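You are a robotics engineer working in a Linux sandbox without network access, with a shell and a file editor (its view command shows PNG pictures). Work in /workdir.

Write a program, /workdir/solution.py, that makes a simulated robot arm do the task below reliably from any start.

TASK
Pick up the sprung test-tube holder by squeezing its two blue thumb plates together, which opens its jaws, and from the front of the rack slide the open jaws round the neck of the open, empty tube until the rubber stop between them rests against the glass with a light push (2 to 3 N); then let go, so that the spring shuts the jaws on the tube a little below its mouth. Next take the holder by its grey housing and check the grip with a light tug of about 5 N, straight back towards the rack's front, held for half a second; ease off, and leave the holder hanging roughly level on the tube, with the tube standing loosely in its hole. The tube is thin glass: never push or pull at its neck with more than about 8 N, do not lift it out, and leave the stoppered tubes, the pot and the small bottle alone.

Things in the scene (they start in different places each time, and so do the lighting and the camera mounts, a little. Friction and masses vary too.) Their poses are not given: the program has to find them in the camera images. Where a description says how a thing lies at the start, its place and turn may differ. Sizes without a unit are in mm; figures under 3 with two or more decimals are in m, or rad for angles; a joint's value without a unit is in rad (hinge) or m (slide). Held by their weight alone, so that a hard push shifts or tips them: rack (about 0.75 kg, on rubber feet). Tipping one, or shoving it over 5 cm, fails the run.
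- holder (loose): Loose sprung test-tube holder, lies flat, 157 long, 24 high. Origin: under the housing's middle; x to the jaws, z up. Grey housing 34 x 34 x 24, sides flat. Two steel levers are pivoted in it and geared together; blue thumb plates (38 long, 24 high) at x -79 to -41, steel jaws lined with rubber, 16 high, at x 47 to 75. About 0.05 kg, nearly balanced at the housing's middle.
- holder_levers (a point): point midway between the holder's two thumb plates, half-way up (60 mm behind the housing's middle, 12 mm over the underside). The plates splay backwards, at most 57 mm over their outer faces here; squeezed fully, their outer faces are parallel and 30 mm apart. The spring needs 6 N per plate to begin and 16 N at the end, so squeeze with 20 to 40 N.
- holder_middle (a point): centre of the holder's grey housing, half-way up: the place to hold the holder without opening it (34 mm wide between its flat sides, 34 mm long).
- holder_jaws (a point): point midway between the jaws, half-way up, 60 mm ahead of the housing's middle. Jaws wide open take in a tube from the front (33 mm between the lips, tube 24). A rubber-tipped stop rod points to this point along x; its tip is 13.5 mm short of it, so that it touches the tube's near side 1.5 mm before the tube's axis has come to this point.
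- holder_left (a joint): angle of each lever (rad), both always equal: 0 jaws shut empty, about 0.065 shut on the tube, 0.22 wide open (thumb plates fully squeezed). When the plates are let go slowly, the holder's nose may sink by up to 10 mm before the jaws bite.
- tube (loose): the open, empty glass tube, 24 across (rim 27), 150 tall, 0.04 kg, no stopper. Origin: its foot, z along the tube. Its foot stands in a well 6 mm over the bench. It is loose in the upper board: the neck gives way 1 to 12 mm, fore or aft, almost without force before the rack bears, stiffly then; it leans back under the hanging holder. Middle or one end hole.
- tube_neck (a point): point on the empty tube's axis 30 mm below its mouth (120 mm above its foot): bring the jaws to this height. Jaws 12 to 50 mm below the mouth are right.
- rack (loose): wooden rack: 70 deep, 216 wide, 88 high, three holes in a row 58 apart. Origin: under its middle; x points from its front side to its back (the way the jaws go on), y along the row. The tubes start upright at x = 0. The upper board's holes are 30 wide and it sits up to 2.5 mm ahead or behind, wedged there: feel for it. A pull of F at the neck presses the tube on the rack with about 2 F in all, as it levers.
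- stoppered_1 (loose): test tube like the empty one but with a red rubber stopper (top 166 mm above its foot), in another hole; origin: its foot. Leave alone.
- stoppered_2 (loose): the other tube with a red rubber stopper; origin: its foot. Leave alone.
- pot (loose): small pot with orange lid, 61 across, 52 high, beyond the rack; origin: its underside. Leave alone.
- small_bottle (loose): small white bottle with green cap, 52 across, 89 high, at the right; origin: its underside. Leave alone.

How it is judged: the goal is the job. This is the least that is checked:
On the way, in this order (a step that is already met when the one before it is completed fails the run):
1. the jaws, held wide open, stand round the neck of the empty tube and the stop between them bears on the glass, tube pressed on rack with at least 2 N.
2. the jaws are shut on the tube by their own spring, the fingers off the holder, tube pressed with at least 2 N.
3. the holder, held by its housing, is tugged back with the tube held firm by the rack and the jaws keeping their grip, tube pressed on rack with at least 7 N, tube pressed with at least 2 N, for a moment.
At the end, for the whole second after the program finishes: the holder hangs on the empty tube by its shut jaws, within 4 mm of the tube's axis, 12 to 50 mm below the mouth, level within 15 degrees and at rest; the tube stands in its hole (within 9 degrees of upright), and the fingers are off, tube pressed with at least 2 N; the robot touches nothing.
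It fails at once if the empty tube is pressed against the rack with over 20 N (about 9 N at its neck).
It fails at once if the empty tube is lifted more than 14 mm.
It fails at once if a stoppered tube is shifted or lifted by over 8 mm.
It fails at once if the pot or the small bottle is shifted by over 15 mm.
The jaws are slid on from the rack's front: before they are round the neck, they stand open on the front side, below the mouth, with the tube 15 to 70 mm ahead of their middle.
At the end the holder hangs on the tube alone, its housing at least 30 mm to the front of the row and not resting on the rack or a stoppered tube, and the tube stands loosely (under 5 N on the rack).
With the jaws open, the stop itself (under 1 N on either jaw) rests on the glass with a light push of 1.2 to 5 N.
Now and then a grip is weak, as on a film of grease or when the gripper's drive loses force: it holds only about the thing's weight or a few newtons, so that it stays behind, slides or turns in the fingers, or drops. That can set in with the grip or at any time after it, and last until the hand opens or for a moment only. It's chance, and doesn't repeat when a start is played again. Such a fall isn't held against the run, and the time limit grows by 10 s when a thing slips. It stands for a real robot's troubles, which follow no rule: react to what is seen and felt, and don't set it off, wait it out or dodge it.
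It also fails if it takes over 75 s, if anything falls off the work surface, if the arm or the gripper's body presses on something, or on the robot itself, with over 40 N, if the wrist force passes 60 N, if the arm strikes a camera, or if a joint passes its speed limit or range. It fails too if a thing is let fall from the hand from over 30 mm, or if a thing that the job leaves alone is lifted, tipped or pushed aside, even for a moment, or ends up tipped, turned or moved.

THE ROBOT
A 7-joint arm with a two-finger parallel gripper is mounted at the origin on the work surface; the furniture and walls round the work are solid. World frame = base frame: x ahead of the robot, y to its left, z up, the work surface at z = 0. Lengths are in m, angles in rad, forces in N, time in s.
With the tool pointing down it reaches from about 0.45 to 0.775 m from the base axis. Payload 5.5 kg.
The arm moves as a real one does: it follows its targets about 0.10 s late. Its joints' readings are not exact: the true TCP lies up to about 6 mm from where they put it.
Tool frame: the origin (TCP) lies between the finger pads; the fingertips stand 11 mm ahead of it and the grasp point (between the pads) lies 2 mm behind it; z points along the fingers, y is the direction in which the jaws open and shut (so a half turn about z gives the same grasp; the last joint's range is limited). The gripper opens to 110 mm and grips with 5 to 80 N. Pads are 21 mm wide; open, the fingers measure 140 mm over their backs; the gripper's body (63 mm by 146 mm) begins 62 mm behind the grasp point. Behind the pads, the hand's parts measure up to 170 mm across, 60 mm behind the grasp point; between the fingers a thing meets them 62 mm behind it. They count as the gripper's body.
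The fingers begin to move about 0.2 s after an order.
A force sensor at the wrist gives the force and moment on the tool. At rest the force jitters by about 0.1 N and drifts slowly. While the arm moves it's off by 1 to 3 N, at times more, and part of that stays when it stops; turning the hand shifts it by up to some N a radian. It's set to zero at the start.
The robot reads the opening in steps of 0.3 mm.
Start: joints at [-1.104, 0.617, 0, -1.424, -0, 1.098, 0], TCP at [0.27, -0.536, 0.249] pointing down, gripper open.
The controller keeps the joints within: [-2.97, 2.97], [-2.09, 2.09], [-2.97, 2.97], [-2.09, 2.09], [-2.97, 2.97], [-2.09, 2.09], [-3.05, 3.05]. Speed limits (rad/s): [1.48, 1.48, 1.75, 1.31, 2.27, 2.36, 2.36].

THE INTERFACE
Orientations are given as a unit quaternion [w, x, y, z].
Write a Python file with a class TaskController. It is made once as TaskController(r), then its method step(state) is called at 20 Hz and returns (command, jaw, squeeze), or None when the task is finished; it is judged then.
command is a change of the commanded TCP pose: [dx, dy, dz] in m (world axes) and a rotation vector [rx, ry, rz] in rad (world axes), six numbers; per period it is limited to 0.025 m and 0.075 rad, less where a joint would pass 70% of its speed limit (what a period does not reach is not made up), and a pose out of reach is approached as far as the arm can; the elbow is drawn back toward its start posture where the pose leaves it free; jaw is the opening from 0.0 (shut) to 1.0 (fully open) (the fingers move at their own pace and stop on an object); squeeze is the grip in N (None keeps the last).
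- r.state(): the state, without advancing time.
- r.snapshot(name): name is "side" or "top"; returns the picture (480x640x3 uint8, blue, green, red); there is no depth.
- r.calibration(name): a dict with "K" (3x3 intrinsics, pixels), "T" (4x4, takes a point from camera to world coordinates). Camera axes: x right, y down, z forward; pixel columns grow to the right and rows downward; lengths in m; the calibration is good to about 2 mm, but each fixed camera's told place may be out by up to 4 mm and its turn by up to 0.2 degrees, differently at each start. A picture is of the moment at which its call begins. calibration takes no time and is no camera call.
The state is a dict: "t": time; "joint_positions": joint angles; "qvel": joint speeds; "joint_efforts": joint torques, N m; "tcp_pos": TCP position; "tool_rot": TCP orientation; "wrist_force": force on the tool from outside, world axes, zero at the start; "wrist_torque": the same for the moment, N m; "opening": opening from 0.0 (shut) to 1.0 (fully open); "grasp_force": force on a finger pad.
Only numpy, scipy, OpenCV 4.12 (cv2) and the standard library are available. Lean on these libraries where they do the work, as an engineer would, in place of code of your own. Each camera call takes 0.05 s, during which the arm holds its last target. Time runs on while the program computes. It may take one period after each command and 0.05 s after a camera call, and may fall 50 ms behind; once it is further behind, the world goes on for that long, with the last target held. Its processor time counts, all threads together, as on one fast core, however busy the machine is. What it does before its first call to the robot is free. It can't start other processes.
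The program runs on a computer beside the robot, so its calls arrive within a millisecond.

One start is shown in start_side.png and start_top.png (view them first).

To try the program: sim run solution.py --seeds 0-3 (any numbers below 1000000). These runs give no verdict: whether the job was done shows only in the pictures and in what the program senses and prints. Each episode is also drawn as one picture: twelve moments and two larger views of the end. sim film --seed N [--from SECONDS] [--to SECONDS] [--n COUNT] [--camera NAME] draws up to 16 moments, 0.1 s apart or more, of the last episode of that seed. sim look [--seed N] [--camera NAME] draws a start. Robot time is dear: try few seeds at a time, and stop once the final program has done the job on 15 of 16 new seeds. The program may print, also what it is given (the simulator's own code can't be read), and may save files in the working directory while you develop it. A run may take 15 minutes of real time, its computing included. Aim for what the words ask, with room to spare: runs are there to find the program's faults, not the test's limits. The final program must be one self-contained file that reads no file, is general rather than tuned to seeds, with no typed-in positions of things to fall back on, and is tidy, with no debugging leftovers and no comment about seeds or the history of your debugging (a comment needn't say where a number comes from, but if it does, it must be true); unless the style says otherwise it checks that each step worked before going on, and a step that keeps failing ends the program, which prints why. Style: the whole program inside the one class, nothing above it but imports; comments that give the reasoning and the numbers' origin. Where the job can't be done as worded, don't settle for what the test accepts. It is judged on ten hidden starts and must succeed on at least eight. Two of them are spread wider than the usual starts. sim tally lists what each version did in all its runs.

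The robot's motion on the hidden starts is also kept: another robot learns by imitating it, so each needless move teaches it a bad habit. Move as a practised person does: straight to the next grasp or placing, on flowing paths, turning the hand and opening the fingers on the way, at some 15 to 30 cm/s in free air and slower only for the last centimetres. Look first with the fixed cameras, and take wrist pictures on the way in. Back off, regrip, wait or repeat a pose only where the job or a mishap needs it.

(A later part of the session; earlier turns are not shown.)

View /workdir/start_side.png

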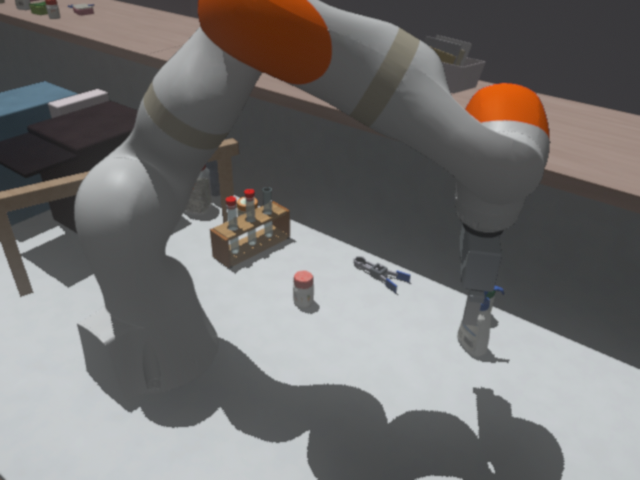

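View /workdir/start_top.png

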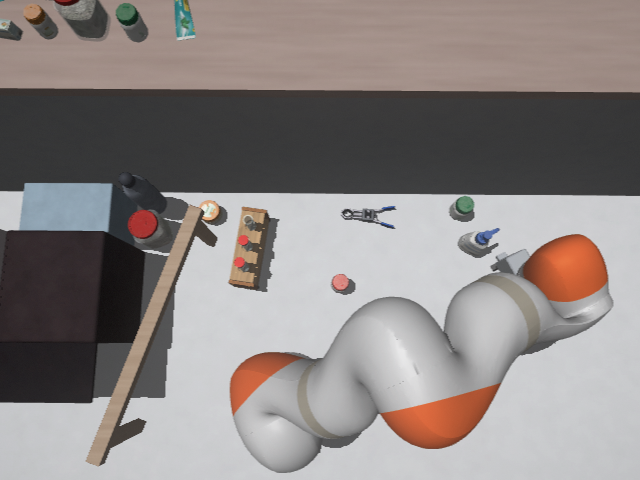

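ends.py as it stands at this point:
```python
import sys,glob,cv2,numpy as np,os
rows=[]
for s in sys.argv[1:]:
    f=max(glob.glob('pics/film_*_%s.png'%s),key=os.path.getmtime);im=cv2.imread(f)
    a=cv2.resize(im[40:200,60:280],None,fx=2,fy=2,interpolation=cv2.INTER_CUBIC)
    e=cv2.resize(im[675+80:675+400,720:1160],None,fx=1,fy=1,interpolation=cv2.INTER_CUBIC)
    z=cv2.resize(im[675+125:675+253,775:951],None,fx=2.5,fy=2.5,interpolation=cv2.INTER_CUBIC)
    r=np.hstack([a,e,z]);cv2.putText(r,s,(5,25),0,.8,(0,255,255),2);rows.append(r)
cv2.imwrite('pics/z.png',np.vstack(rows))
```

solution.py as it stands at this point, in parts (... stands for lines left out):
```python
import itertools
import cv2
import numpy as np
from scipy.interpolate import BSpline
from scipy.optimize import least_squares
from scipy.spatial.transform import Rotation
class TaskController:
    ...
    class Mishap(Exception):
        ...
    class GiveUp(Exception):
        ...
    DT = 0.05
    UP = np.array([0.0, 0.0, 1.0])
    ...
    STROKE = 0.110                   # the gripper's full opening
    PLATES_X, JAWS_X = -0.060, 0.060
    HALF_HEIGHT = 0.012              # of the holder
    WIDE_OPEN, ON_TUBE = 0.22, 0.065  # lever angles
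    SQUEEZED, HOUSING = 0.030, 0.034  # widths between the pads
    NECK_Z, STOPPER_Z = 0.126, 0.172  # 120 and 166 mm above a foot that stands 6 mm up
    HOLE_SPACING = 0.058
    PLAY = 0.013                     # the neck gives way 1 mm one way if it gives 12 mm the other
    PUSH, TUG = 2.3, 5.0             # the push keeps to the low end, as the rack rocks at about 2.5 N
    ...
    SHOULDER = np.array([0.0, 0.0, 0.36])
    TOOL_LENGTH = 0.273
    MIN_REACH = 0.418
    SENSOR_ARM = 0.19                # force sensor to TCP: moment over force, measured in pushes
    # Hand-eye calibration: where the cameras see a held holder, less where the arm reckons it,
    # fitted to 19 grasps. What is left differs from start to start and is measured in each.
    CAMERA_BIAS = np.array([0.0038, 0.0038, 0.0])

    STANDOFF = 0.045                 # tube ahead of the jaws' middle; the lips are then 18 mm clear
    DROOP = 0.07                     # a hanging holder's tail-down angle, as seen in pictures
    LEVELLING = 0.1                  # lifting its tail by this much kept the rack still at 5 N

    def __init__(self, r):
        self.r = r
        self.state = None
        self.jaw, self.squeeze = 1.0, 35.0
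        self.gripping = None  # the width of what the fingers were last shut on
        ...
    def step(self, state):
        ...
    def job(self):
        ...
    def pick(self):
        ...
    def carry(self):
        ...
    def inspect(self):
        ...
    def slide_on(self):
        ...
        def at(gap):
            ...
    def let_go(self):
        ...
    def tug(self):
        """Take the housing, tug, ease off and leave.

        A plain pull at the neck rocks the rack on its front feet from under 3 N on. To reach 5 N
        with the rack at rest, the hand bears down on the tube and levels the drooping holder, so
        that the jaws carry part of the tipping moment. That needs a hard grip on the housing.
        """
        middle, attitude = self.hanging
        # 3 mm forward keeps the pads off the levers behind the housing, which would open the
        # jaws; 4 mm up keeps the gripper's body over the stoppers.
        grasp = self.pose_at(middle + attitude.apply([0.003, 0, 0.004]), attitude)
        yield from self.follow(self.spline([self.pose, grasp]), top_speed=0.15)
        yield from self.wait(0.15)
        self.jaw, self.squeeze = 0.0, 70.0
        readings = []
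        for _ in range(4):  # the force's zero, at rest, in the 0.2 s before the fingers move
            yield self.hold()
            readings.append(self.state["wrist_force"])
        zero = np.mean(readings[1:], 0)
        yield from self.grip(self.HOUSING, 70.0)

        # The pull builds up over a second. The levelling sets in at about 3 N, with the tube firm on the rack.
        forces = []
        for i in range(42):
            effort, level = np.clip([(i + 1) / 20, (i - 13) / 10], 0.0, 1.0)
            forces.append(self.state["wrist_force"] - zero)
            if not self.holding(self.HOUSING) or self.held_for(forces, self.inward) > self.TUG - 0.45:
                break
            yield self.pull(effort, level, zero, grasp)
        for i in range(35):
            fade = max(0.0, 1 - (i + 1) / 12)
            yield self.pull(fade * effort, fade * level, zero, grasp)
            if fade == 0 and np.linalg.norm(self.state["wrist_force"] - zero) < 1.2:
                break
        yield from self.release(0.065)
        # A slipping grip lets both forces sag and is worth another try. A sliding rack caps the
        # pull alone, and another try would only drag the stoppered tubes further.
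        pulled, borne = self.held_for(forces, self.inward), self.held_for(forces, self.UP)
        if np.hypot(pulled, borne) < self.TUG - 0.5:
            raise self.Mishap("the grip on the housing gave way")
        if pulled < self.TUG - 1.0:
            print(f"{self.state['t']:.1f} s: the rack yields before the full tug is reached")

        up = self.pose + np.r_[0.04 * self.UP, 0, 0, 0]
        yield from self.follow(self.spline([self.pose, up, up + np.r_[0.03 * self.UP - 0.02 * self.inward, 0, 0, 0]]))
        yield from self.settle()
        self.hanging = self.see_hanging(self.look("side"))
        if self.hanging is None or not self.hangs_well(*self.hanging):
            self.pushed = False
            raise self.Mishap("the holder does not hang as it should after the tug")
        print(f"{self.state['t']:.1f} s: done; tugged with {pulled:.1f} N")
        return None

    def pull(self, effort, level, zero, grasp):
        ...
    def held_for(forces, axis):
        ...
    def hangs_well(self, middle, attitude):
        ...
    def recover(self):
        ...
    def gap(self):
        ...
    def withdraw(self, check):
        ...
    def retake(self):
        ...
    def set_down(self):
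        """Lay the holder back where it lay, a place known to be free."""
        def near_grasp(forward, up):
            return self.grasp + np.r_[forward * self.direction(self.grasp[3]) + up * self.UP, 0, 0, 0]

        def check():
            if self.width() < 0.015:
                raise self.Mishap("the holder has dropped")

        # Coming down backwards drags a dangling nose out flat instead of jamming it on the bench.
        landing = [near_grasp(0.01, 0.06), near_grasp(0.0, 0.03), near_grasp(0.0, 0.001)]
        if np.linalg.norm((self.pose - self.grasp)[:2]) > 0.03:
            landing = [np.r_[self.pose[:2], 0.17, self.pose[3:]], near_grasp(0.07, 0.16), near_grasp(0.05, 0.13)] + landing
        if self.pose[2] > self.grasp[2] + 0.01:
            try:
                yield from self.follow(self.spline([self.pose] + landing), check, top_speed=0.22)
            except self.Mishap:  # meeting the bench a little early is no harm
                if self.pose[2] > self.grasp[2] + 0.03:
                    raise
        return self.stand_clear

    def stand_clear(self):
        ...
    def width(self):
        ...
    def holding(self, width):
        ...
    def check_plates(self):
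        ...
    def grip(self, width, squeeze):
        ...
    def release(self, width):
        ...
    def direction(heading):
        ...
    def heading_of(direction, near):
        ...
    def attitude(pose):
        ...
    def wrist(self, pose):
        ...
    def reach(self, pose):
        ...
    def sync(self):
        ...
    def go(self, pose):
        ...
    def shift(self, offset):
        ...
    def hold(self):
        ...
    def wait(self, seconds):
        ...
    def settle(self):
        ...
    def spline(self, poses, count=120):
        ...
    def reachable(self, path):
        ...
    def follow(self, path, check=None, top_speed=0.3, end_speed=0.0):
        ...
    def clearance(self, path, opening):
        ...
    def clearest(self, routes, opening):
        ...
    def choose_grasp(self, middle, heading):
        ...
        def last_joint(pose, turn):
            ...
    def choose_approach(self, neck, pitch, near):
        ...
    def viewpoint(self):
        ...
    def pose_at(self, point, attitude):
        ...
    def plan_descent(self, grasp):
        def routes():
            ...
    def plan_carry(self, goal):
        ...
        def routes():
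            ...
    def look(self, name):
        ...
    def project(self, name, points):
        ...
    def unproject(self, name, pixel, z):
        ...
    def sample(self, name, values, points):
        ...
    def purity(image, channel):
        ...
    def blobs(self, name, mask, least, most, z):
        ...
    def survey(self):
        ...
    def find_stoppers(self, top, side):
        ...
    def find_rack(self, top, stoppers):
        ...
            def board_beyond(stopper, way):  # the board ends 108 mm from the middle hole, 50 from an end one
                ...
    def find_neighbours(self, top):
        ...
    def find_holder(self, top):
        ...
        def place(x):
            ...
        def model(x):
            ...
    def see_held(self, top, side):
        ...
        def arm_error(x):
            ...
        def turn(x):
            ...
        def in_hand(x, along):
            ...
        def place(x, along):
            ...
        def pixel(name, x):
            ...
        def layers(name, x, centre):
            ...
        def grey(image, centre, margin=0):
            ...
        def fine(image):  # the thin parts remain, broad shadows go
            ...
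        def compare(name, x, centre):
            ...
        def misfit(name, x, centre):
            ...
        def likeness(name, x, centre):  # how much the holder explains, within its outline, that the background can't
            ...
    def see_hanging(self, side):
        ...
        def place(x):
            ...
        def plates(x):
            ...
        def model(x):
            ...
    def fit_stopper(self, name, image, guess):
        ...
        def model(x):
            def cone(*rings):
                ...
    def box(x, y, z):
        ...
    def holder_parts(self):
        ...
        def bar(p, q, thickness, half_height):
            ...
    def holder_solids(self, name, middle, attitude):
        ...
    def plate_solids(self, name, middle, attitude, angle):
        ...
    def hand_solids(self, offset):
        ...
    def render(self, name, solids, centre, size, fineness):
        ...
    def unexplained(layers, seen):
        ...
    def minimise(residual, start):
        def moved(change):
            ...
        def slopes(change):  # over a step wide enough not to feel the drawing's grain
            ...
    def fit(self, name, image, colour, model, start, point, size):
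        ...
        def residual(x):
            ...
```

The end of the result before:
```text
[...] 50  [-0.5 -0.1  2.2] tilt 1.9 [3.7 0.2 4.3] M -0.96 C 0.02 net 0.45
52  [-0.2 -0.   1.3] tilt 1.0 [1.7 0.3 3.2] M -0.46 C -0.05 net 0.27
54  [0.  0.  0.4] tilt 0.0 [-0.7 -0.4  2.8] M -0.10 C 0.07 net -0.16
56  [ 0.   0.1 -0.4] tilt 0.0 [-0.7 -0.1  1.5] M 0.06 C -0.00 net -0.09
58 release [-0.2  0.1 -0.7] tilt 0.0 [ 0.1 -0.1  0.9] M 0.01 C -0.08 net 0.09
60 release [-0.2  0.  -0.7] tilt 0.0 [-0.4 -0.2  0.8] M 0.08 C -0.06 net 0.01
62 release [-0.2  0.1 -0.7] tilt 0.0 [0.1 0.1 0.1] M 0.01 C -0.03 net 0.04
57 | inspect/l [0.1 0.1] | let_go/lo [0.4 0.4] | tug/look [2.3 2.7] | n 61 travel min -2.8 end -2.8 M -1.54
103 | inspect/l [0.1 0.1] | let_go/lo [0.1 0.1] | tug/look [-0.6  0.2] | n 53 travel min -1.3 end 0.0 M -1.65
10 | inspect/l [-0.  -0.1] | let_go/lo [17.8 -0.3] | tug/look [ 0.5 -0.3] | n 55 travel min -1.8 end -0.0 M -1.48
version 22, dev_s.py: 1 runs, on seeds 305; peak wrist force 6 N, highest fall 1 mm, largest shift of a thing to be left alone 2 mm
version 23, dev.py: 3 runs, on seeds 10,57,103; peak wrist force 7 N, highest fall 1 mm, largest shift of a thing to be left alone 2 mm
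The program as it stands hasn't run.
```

```bash
cd /workdir && python3 - <<'F'
s=open('solution.py').read()
def rep(a,b):
    global s
    assert s.count(a)==1,a
    s=s.replace(a,b)
rep("kept the rack still at 5 N","kept the rack from rocking at 5 N")
rep('''        with the rack at rest, the hand bears down''','''        with the rack upright, the hand bears down''')
rep('''            landing = [np.r_[self.pose[:2], 0.17, self.pose[3:]], near_grasp(0.07, 0.16), near_grasp(0.05, 0.13)] + landing
''','''            lifted = np.r_[self.pose[:2], 0.17, self.pose[3:]]
            landing = [lifted, near_grasp(0.07, 0.16), near_grasp(0.05, 0.13)] + landing
''')
open('solution.py','w').write(s)
F
python3 -m pyflakes solution.py; sed -n '/    def tug/,/def hangs_well/p' solution.py; md5sum solution.py; sim run solution.py --seeds 400-403 | grep -v -e drawn -e printed; python3 ends.py 400 401 402 403
```

View /workdir/pics/z.png

```text
    def tug(self):
        """Take the housing, tug, ease off and leave.

        A plain pull at the neck rocks the rack on its front feet from under 3 N on. To reach 5 N
        with the rack upright, the hand bears down on the tube and levels the drooping holder, so
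        that the jaws carry part of the tipping moment. That needs a hard grip on the housing.
        """
        middle, attitude = self.hanging
        # 3 mm forward keeps the pads off the levers behind the housing, which would open the
        # jaws; 4 mm up keeps the gripper's body over the stoppers.
        grasp = self.pose_at(middle + attitude.apply([0.003, 0, 0.004]), attitude)
        yield from self.follow(self.spline([self.pose, grasp]), top_speed=0.15)
        yield from self.wait(0.15)
        self.jaw, self.squeeze = 0.0, 70.0
        readings = []
        for _ in range(4):  # the force's zero, at rest, in the 0.2 s before the fingers move
            yield self.hold()
            readings.append(self.state["wrist_force"])
        zero = np.mean(readings[1:], 0)
        yield from self.grip(self.HOUSING, 70.0)

        # The pull builds up over a second. The levelling sets in at about 3 N, with the tube firm on the rack.
        forces = []
        for i in range(42):
            effort, level = np.clip([(i + 1) / 20, (i - 13) / 10], 0.0, 1.0)
            forces.append(self.state["wrist_force"] - zero)
            if not self.holding(self.HOUSING) or self.held_for(forces, self.inward) > self.TUG - 0.45:
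                break
            yield self.pull(effort, level, zero, grasp)
        for i in range(35):
            fade = max(0.0, 1 - (i + 1) / 12)
            yield self.pull(fade * effort, fade * level, zero, grasp)
            if fade == 0 and np.linalg.norm(self.state["wrist_force"] - zero) < 1.2:
                break
        yield from self.release(0.065)
        # A slipping grip lets both forces sag and is worth another try. A sliding rack caps the
        # pull alone, and another try would only drag the stoppered tubes further.
        pulled, borne = self.held_for(forces, self.inward), self.held_for(forces, self.UP)
        if np.hypot(pulled, borne) < self.TUG - 0.5:
            raise self.Mishap("the grip on the housing gave way")
        if pulled < self.TUG - 1.0:
            print(f"{self.state['t']:.1f} s: the rack yields before the full tug is reached")

        up = self.pose + np.r_[0.04 * self.UP, 0, 0, 0]
        yield from self.follow(self.spline([self.pose, up, up + np.r_[0.03 * self.UP - 0.02 * self.inward, 0, 0, 0]]))
        yield from self.settle()
        self.hanging = self.see_hanging(self.look("side"))
        if self.hanging is None or not self.hangs_well(*self.hanging):
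            self.pushed = False
            raise self.Mishap("the holder does not hang as it should after the tug")
        print(f"{self.state['t']:.1f} s: done; tugged with {pulled:.1f} N")
        return None

    def pull(self, effort, level, zero, grasp):
        """One period of the tug, by force control on the housing; effort and level run from 0 to 1."""
        axes = np.array([self.inward, self.row, self.UP])
        force = axes @ (self.state["wrist_force"] - zero)
        # Bearing down comes first, so that the tube's foot does not skid; with the pull it makes
        # 6.7 N at the neck. The gains suit the measured stiffnesses of 4, 3 and 10 N/mm.
        wanted = np.array([self.TUG * effort, 0.0, 4.5 * min(2.5 * effort, 1.0)])
        move = np.clip((force - wanted) * [0.00012, 0.00005, 0.00004], -0.0004, 0.0004)
        # Travel is limited, lest a slipping grip or a yielding rack be followed.
        lever = self.JAWS_X - 0.003
        gone = axes @ (self.pose - grasp)[:3] - self.pose[4] * lever * self.UP
        move = np.clip(gone + move, [-0.0035, -0.004, -0.007], [0.004, 0.004, 0.003]) - gone
        tilt = self.LEVELLING * level - self.pose[4]
        move[2] += tilt * lever  # about the jaws
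        return self.go(self.pose + np.r_[move @ axes, 0, tilt, 0])

    @staticmethod
    def held_for(forces, axis):
        """The force along an axis that has been kept up through the last half second and a little more."""
        if len(forces) < 13:
            return 0.0
        return max(0.0, np.convolve(np.dot(forces[-13:], axis), np.ones(3) / 3, "valid").min())

    def hangs_well(self, middle, attitude):
a382cf33dc20d27d616a1248b06f9f32  solution.py
seed 400: ran (18.01 s, 0.11 s of it while the program computed)
  peaks (forces smoothed over 0.04 s; joint_speed as a share of its limit): {'wrist_N': 7.18, 'joint_speed': 0.41}
    16.7 s: done; tugged with 4.6 N
seed 401: ran (17.89 s, 0.14 s of it while the program computed)
  peaks (forces smoothed over 0.04 s; joint_speed as a share of its limit): {'wrist_N': 6.99, 'joint_speed': 0.41}
    16.5 s: done; tugged with 4.7 N
seed 402: ran (18.26 s, 0.16 s of it while the program computed)
  peaks (forces smoothed over 0.04 s; joint_speed as a share of its limit): {'wrist_N': 7.36, 'joint_speed': 0.55}
    16.9 s: done; tugged with 4.9 N
seed 403: ran (16.85 s, 0.1 s of it while the program computed)
  peaks (forces smoothed over 0.04 s; joint_speed as a share of its limit): {'wrist_N': 7.28, 'joint_speed': 0.4}
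    15.5 s: done; tugged with 5.0 N
4 run
```

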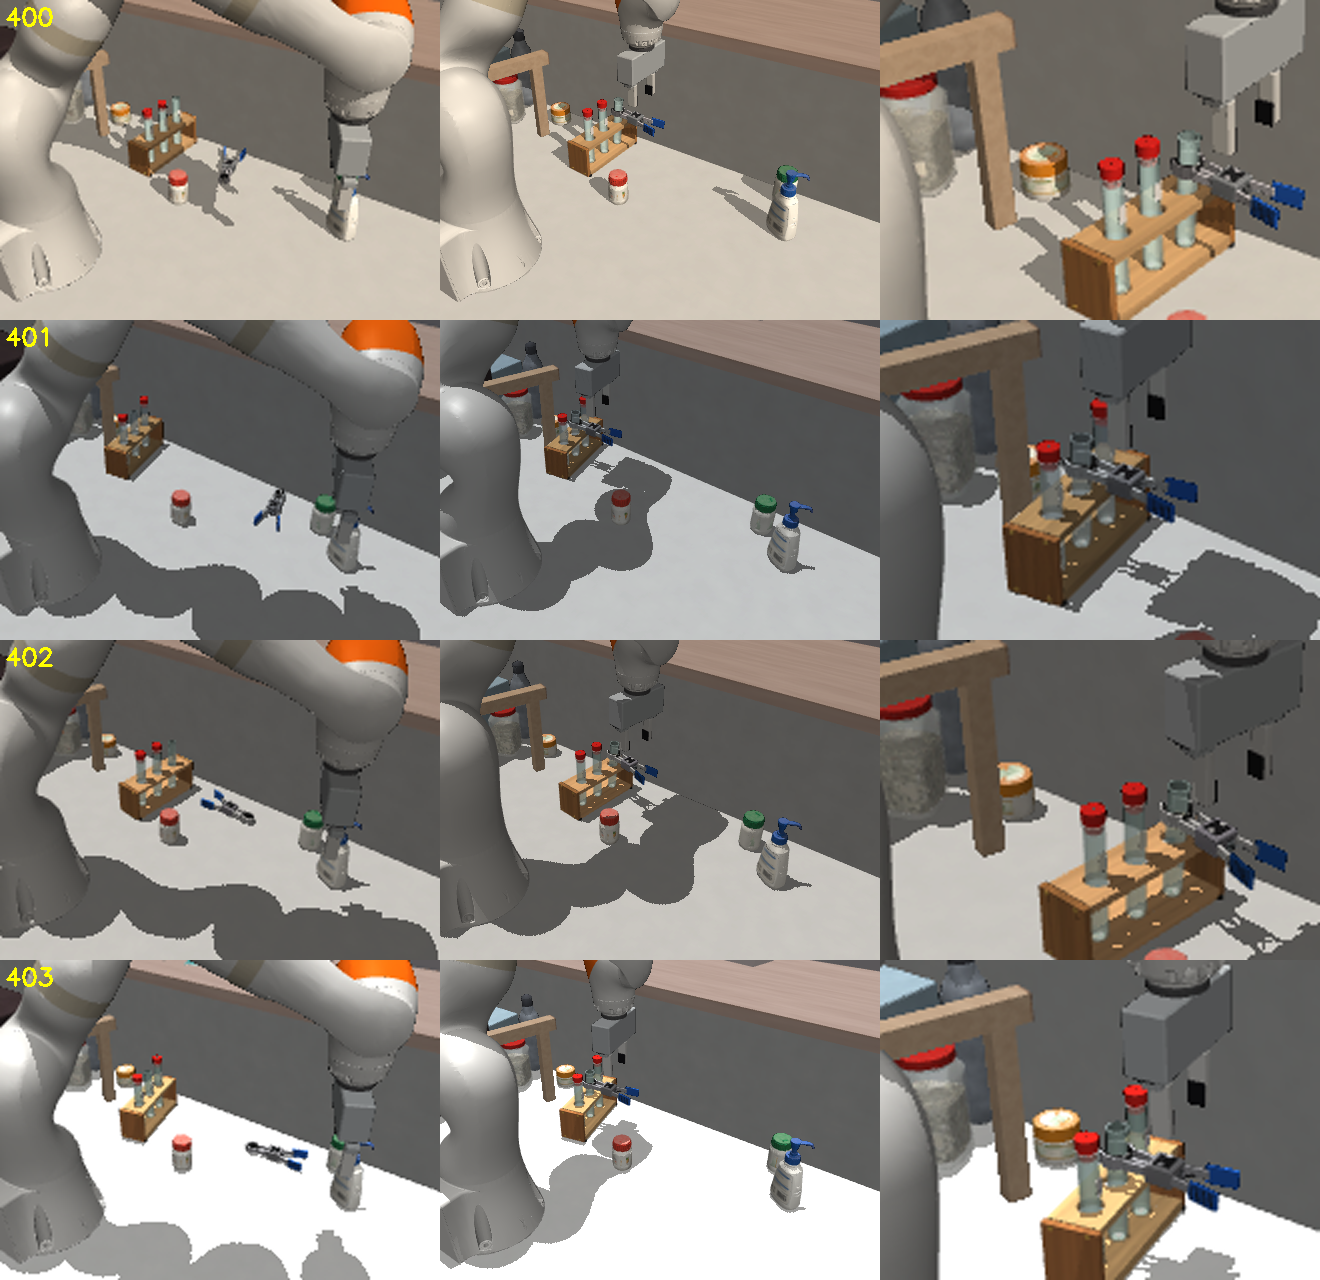

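```bash
cd /workdir && python3 - <<'F'
s=open('solution.py').read()
def rep(a,b):
    global s
    assert s.count(a)==1,a
    s=s.replace(a,b)
rep('''            if not self.holding(self.HOUSING) or self.held_for(forces, self.inward) > self.TUG - 0.45:
''','''            firm = self.holding(self.HOUSING)
            if not firm or self.held_for(forces, self.inward) > self.TUG - 0.45:
''')
rep("if np.hypot(pulled, borne) < self.TUG - 0.5:","if not firm or np.hypot(pulled, borne) < self.TUG - 0.5:")
open('solution.py','w').write(s)
F
md5sum solution.py; sim run solution.py --seeds 404-407 | grep -v -e drawn -e printed; python3 ends.py 404 405 406 407; sim tally | tail -1
```

View /workdir/pics/z.png

```text
0bb2a6f858d39975916412a42fb059db  solution.py
seed 404: ran (18.29 s, 0.14 s of it while the program computed)
  peaks (forces smoothed over 0.04 s; joint_speed as a share of its limit): {'wrist_N': 7.5, 'joint_speed': 0.45}
    16.9 s: done; tugged with 4.6 N
seed 405: ran (18.47 s, 0.23 s of it while the program computed)
  peaks (forces smoothed over 0.04 s; joint_speed as a share of its limit): {'wrist_N': 7.43, 'joint_speed': 0.37}
    17.1 s: done; tugged with 4.9 N
seed 406: ran (16.29 s, 0.14 s of it while the program computed)
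  peaks (forces smoothed over 0.04 s; joint_speed as a share of its limit): {'wrist_N': 7.13, 'joint_speed': 0.47}
    14.9 s: done; tugged with 4.6 N
seed 407: ran (20.46 s, 0.16 s of it while the program computed)
  peaks (forces smoothed over 0.04 s; joint_speed as a share of its limit): {'wrist_N': 7.43, 'joint_speed': 0.46}
    14.5 s: tug: the grip on the housing gave way
    19.1 s: done; tugged with 4.8 N
4 run
version 25, solution.py as it stands: 4 runs, on seeds 404-407; peak wrist force 8 N, highest fall 1 mm, largest shift of a thing to be left alone 0 mm
```

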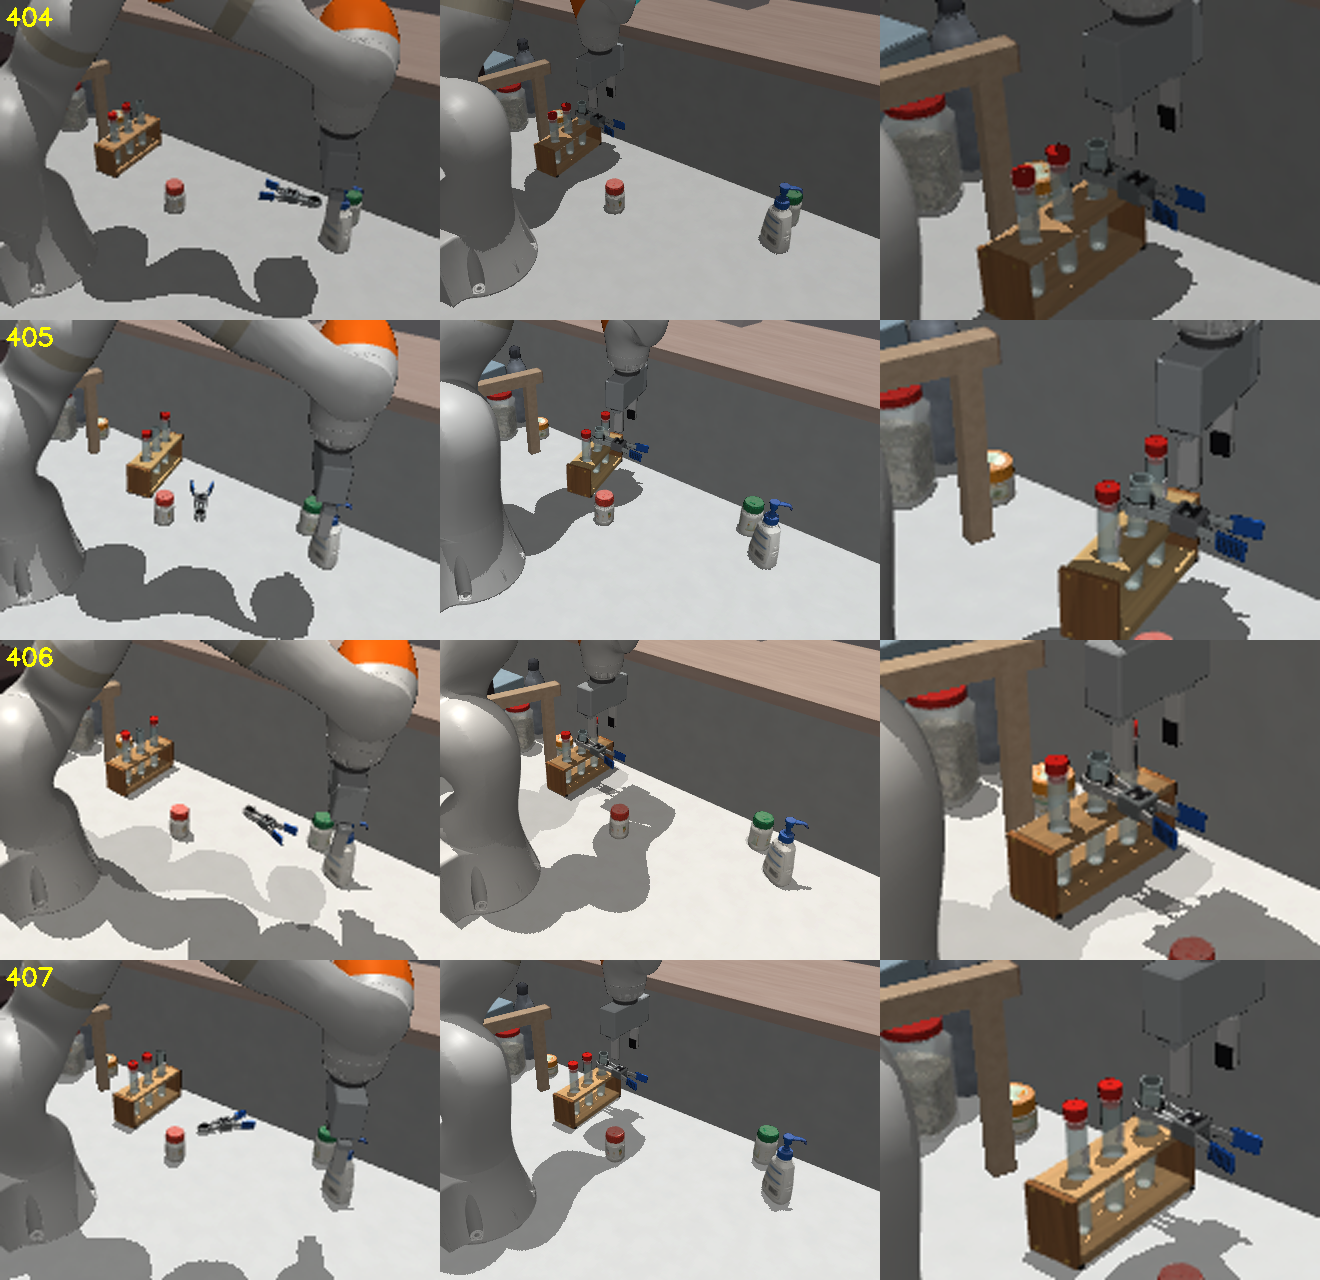

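```bash
cd /workdir && sim run solution.py --seeds 408-411 | grep -v -e drawn -e printed; python3 ends.py 408 409 410 411; sim tally | tail -1
```

View /workdir/pics/z.png

```text
seed 408: ran (18.82 s, 0.22 s of it while the program computed)
  peaks (forces smoothed over 0.04 s; joint_speed as a share of its limit): {'wrist_N': 6.47, 'joint_speed': 0.58}
    17.5 s: done; tugged with 4.2 N
seed 409: ran (17.57 s, 0.22 s of it while the program computed)
  peaks (forces smoothed over 0.04 s; joint_speed as a share of its limit): {'wrist_N': 7.13, 'joint_speed': 0.42}
    16.2 s: done; tugged with 4.6 N
seed 410: ran (19.29 s, 0.19 s of it while the program computed)
  peaks (forces smoothed over 0.04 s; joint_speed as a share of its limit): {'wrist_N': 7.25, 'joint_speed': 0.5}
    17.9 s: done; tugged with 4.5 N
seed 411: ran (17.02 s, 0.17 s of it while the program computed)
  peaks (forces smoothed over 0.04 s; joint_speed as a share of its limit): {'wrist_N': 6.99, 'joint_speed': 0.43}
    15.7 s: done; tugged with 4.6 N
4 run
version 25, solution.py as it stands: 8 runs, on seeds 404-411; peak wrist force 8 N, highest fall 1 mm, largest shift of a thing to be left alone 2 mm
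```

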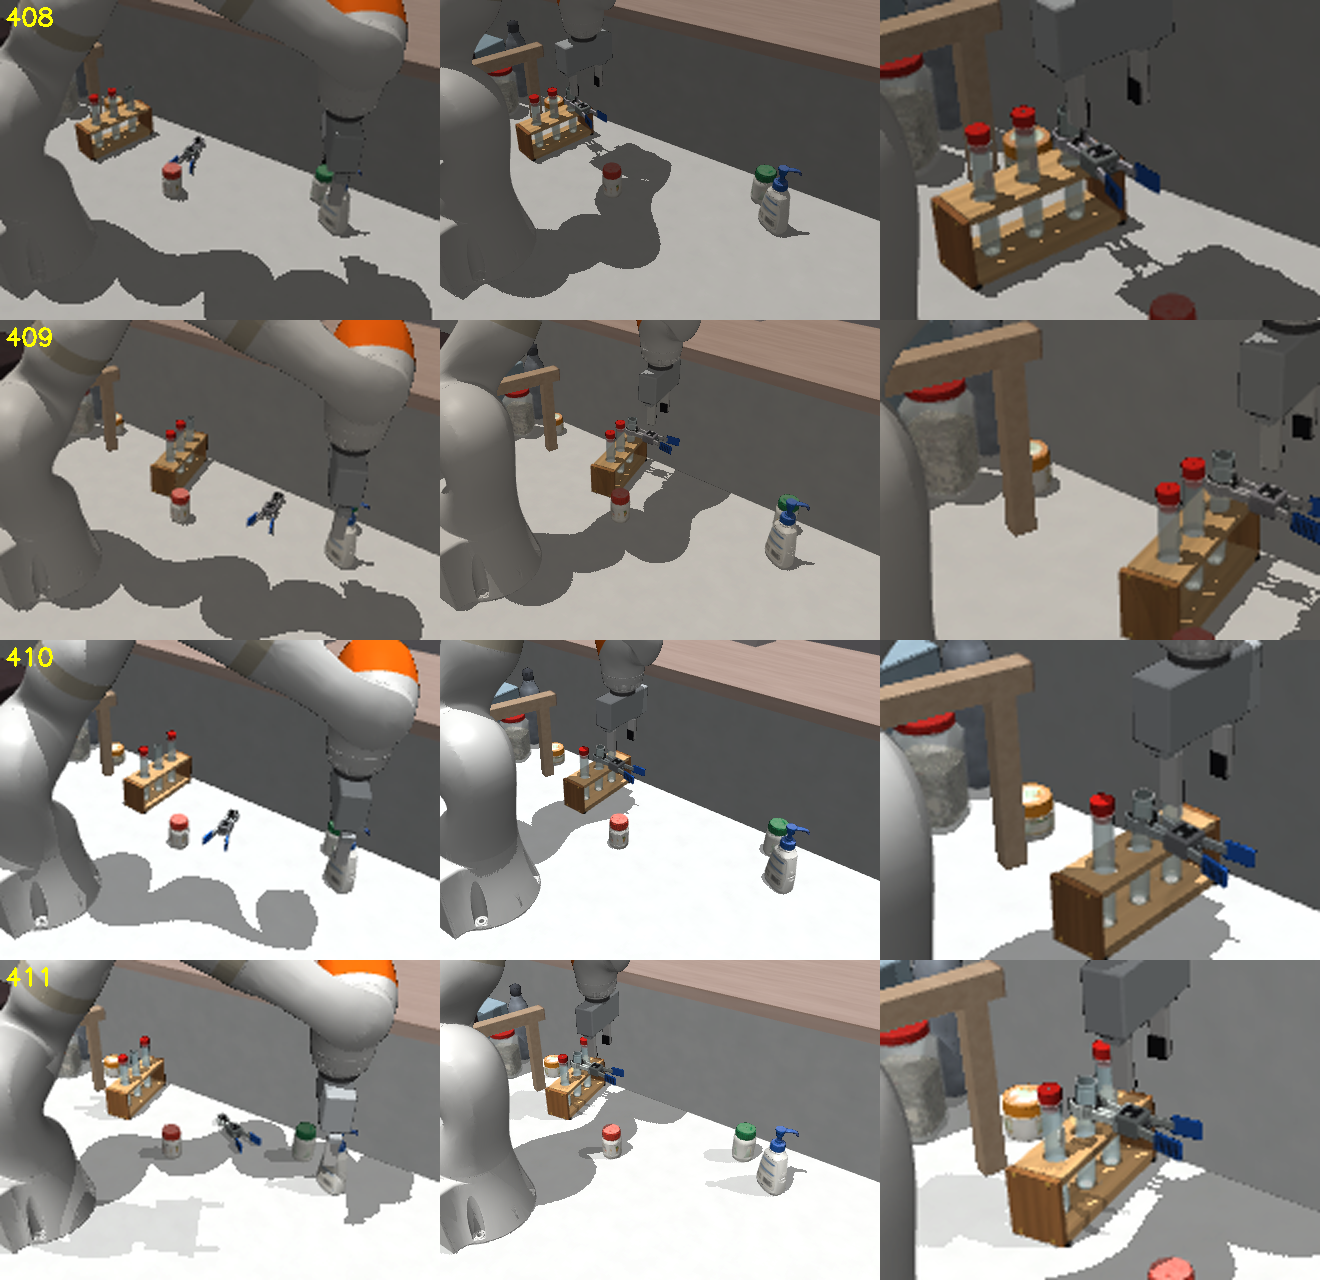

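```bash
cd /workdir && sim run solution.py --seeds 412-415 | grep -v -e drawn -e printed; python3 ends.py 412 413 414 415; sim tally | tail -1
```

View /workdir/pics/z.png

```text
seed 412: ran (17.83 s, 0.18 s of it while the program computed)
  peaks (forces smoothed over 0.04 s; joint_speed as a share of its limit): {'wrist_N': 7.4, 'joint_speed': 0.58}
    16.5 s: done; tugged with 4.8 N
seed 413: ran (18.13 s, 0.13 s of it while the program computed)
  peaks (forces smoothed over 0.04 s; joint_speed as a share of its limit): {'wrist_N': 7.32, 'joint_speed': 0.48}
    16.8 s: done; tugged with 4.7 N
seed 414: ran (18.64 s, 0.09 s of it while the program computed)
  peaks (forces smoothed over 0.04 s; joint_speed as a share of its limit): {'wrist_N': 7.18, 'joint_speed': 0.56}
    17.3 s: done; tugged with 4.6 N
seed 415: ran (19.32 s, 0.12 s of it while the program computed)
  peaks (forces smoothed over 0.04 s; joint_speed as a share of its limit): {'wrist_N': 7.11, 'joint_speed': 0.48}
    18.0 s: done; tugged with 4.8 N
4 run
version 25, solution.py as it stands: 12 runs, on seeds 404-415; peak wrist force 8 N, highest fall 1 mm, largest shift of a thing to be left alone 2 mm
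```

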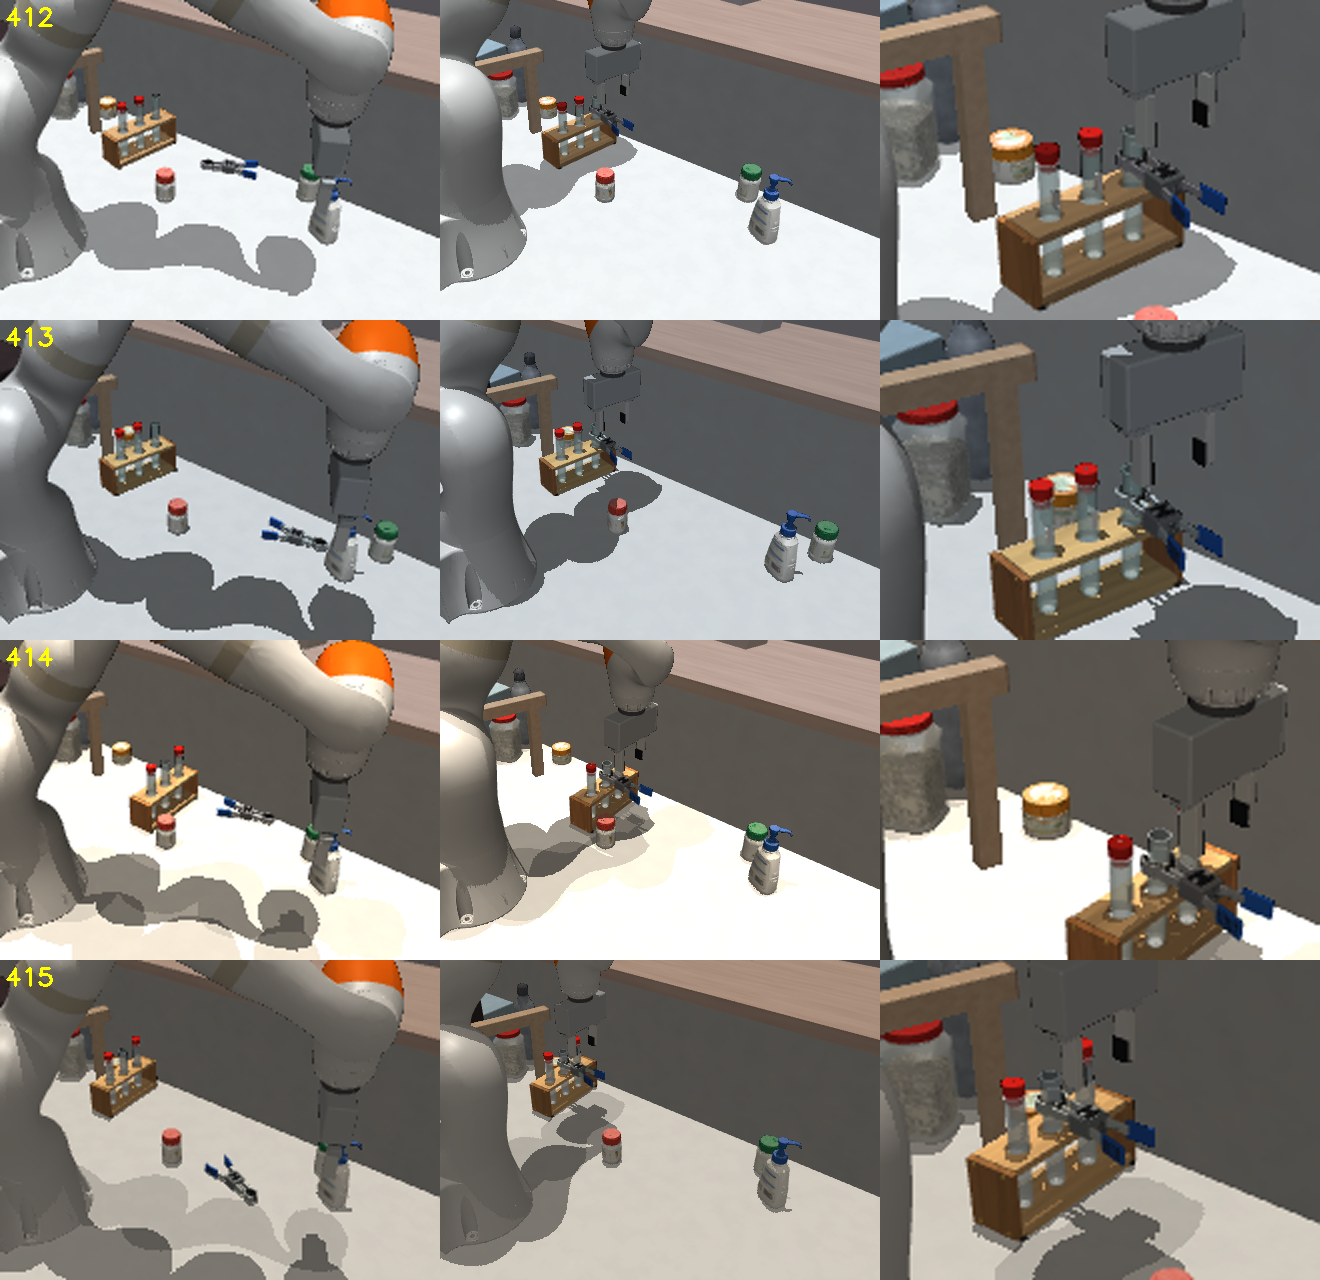

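```bash
cd /workdir && sim run solution.py --seeds 416-419 | grep -v -e drawn -e printed; python3 ends.py 416 417 418 419; sim tally; md5sum solution.py; grep -n -e 'open(' -e '^[a-zA-Z]' solution.py
```

View /workdir/pics/z.png

```text
seed 416: ran (17.46 s, 0.16 s of it while the program computed)
  peaks (forces smoothed over 0.04 s; joint_speed as a share of its limit): {'wrist_N': 7.27, 'joint_speed': 0.46}
    16.1 s: done; tugged with 4.6 N
seed 417: ran (17.3 s, 0.15 s of it while the program computed)
  peaks (forces smoothed over 0.04 s; joint_speed as a share of its limit): {'wrist_N': 7.18, 'joint_speed': 0.5}
    15.9 s: done; tugged with 4.6 N
seed 418: ran (17.32 s, 0.23 s of it while the program computed)
  peaks (forces smoothed over 0.04 s; joint_speed as a share of its limit): {'wrist_N': 7.11, 'joint_speed': 0.49}
    16.0 s: done; tugged with 4.9 N
seed 419: ran (17.37 s, 0.12 s of it while the program computed)
  peaks (forces smoothed over 0.04 s; joint_speed as a share of its limit): {'wrist_N': 7.05, 'joint_speed': 0.57}
    16.0 s: done; tugged with 4.8 N
4 run
versions 1-13: 100 runs
version 14, inj.py: 1 runs, on seeds 12; peak wrist force 7 N, highest fall 1 mm, largest shift of a thing to be left alone 0 mm
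version 15, inj.py: 1 runs, on seeds 14; peak wrist force 7 N, highest fall 18 mm, largest shift of a thing to be left alone 0 mm
version 16, dev.py: 16 runs, on seeds 10,57,100-106,204-205,207,305; peak wrist force 67 N, highest fall 1 mm, largest shift of a thing to be left alone 2 mm
version 17, solution.py: 8 runs, on seeds 200-207; peak wrist force 67 N, highest fall 1 mm, largest shift of a thing to be left alone 0 mm
version 18, dev_c.py: 1 runs, on seeds 207; peak wrist force 67 N, highest fall 0 mm, largest shift of a thing to be left alone 0 mm
version 19, probe.py: 1 runs, on seeds 207; peak wrist force 6 N, highest fall 0 mm, largest shift of a thing to be left alone 0 mm
version 20, probe2.py: 1 runs, on seeds 207; peak wrist force 3 N, highest fall 0 mm, largest shift of a thing to be left alone 0 mm
version 21, solution.py: 8 runs, on seeds 300-307; peak wrist force 7 N, highest fall 1 mm, largest shift of a thing to be left alone 8 mm
version 22, dev_s.py: 1 runs, on seeds 305; peak wrist force 6 N, highest fall 1 mm, largest shift of a thing to be left alone 2 mm
version 23, dev.py: 3 runs, on seeds 10,57,103; peak wrist force 7 N, highest fall 1 mm, largest shift of a thing to be left alone 2 mm
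version 24, solution.py: 4 runs, on seeds 400-403; peak wrist force 7 N, highest fall 1 mm, largest shift of a thing to be left alone 0 mm
version 25, solution.py as it stands: 16 runs, on seeds 404-419; peak wrist force 8 N, highest fall 1 mm, largest shift of a thing to be left alone 2 mm
0bb2a6f858d39975916412a42fb059db  solution.py
1:import itertools
3:import cv2
4:import numpy as np
5:from scipy.interpolate import BSpline
6:from scipy.optimize import least_squares
7:from scipy.spatial.transform import Rotation
10:class TaskController:
```

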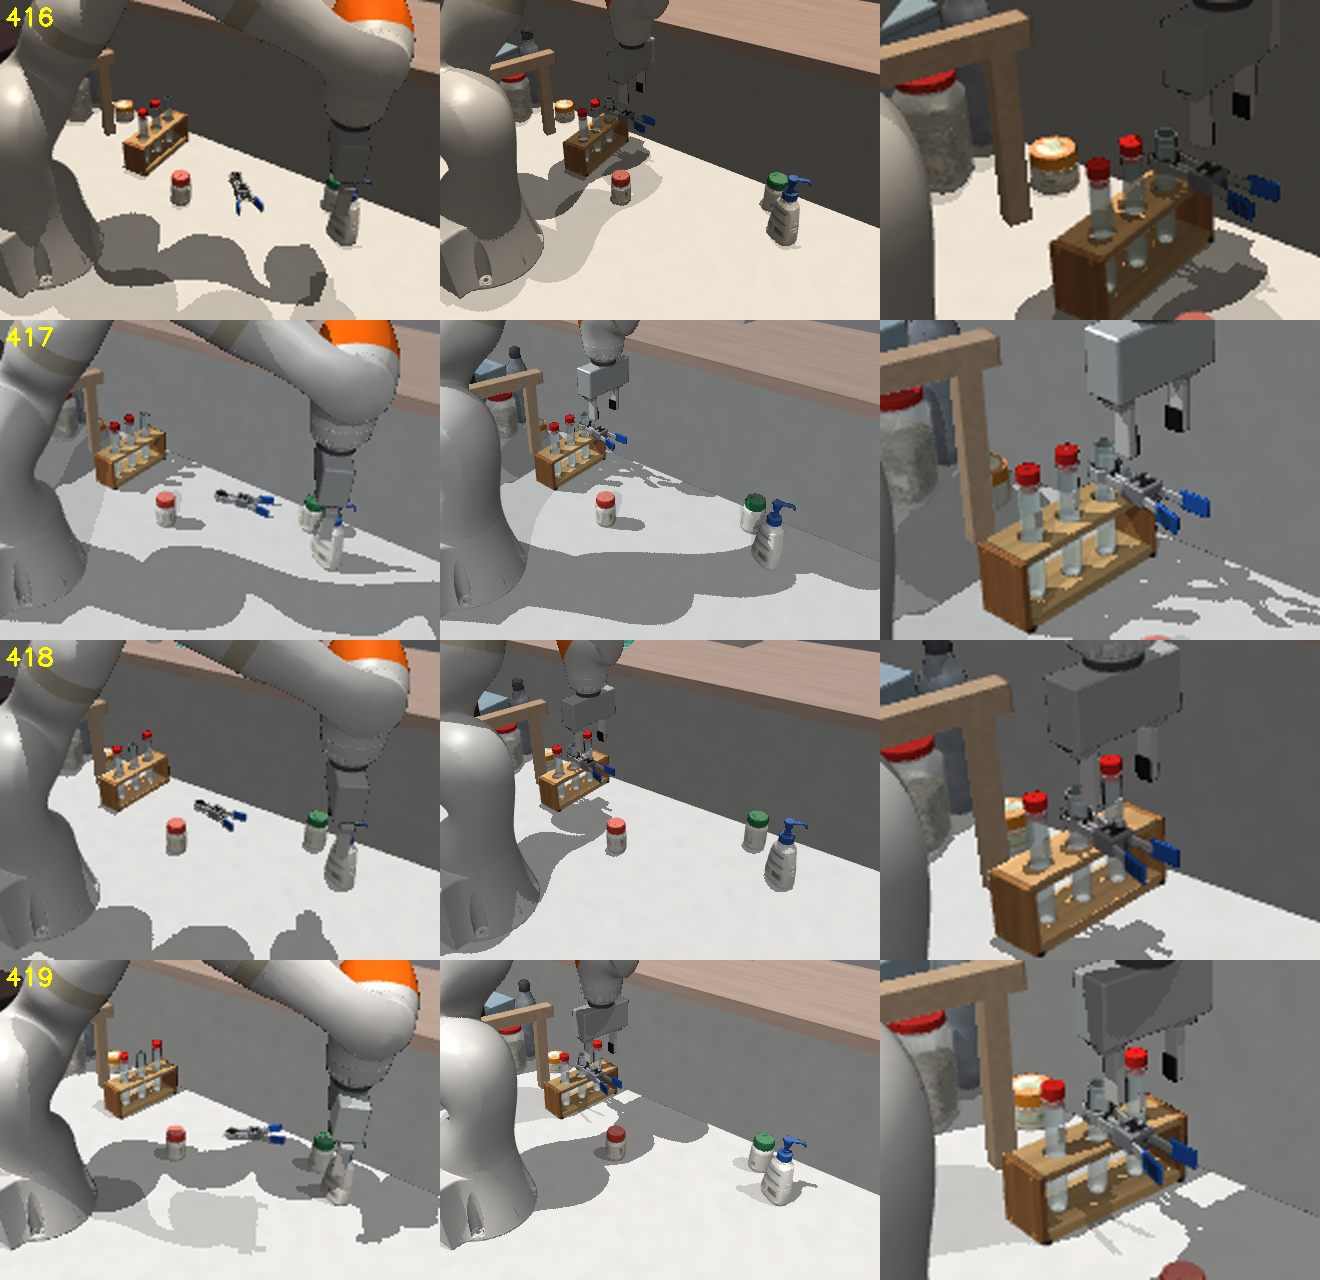

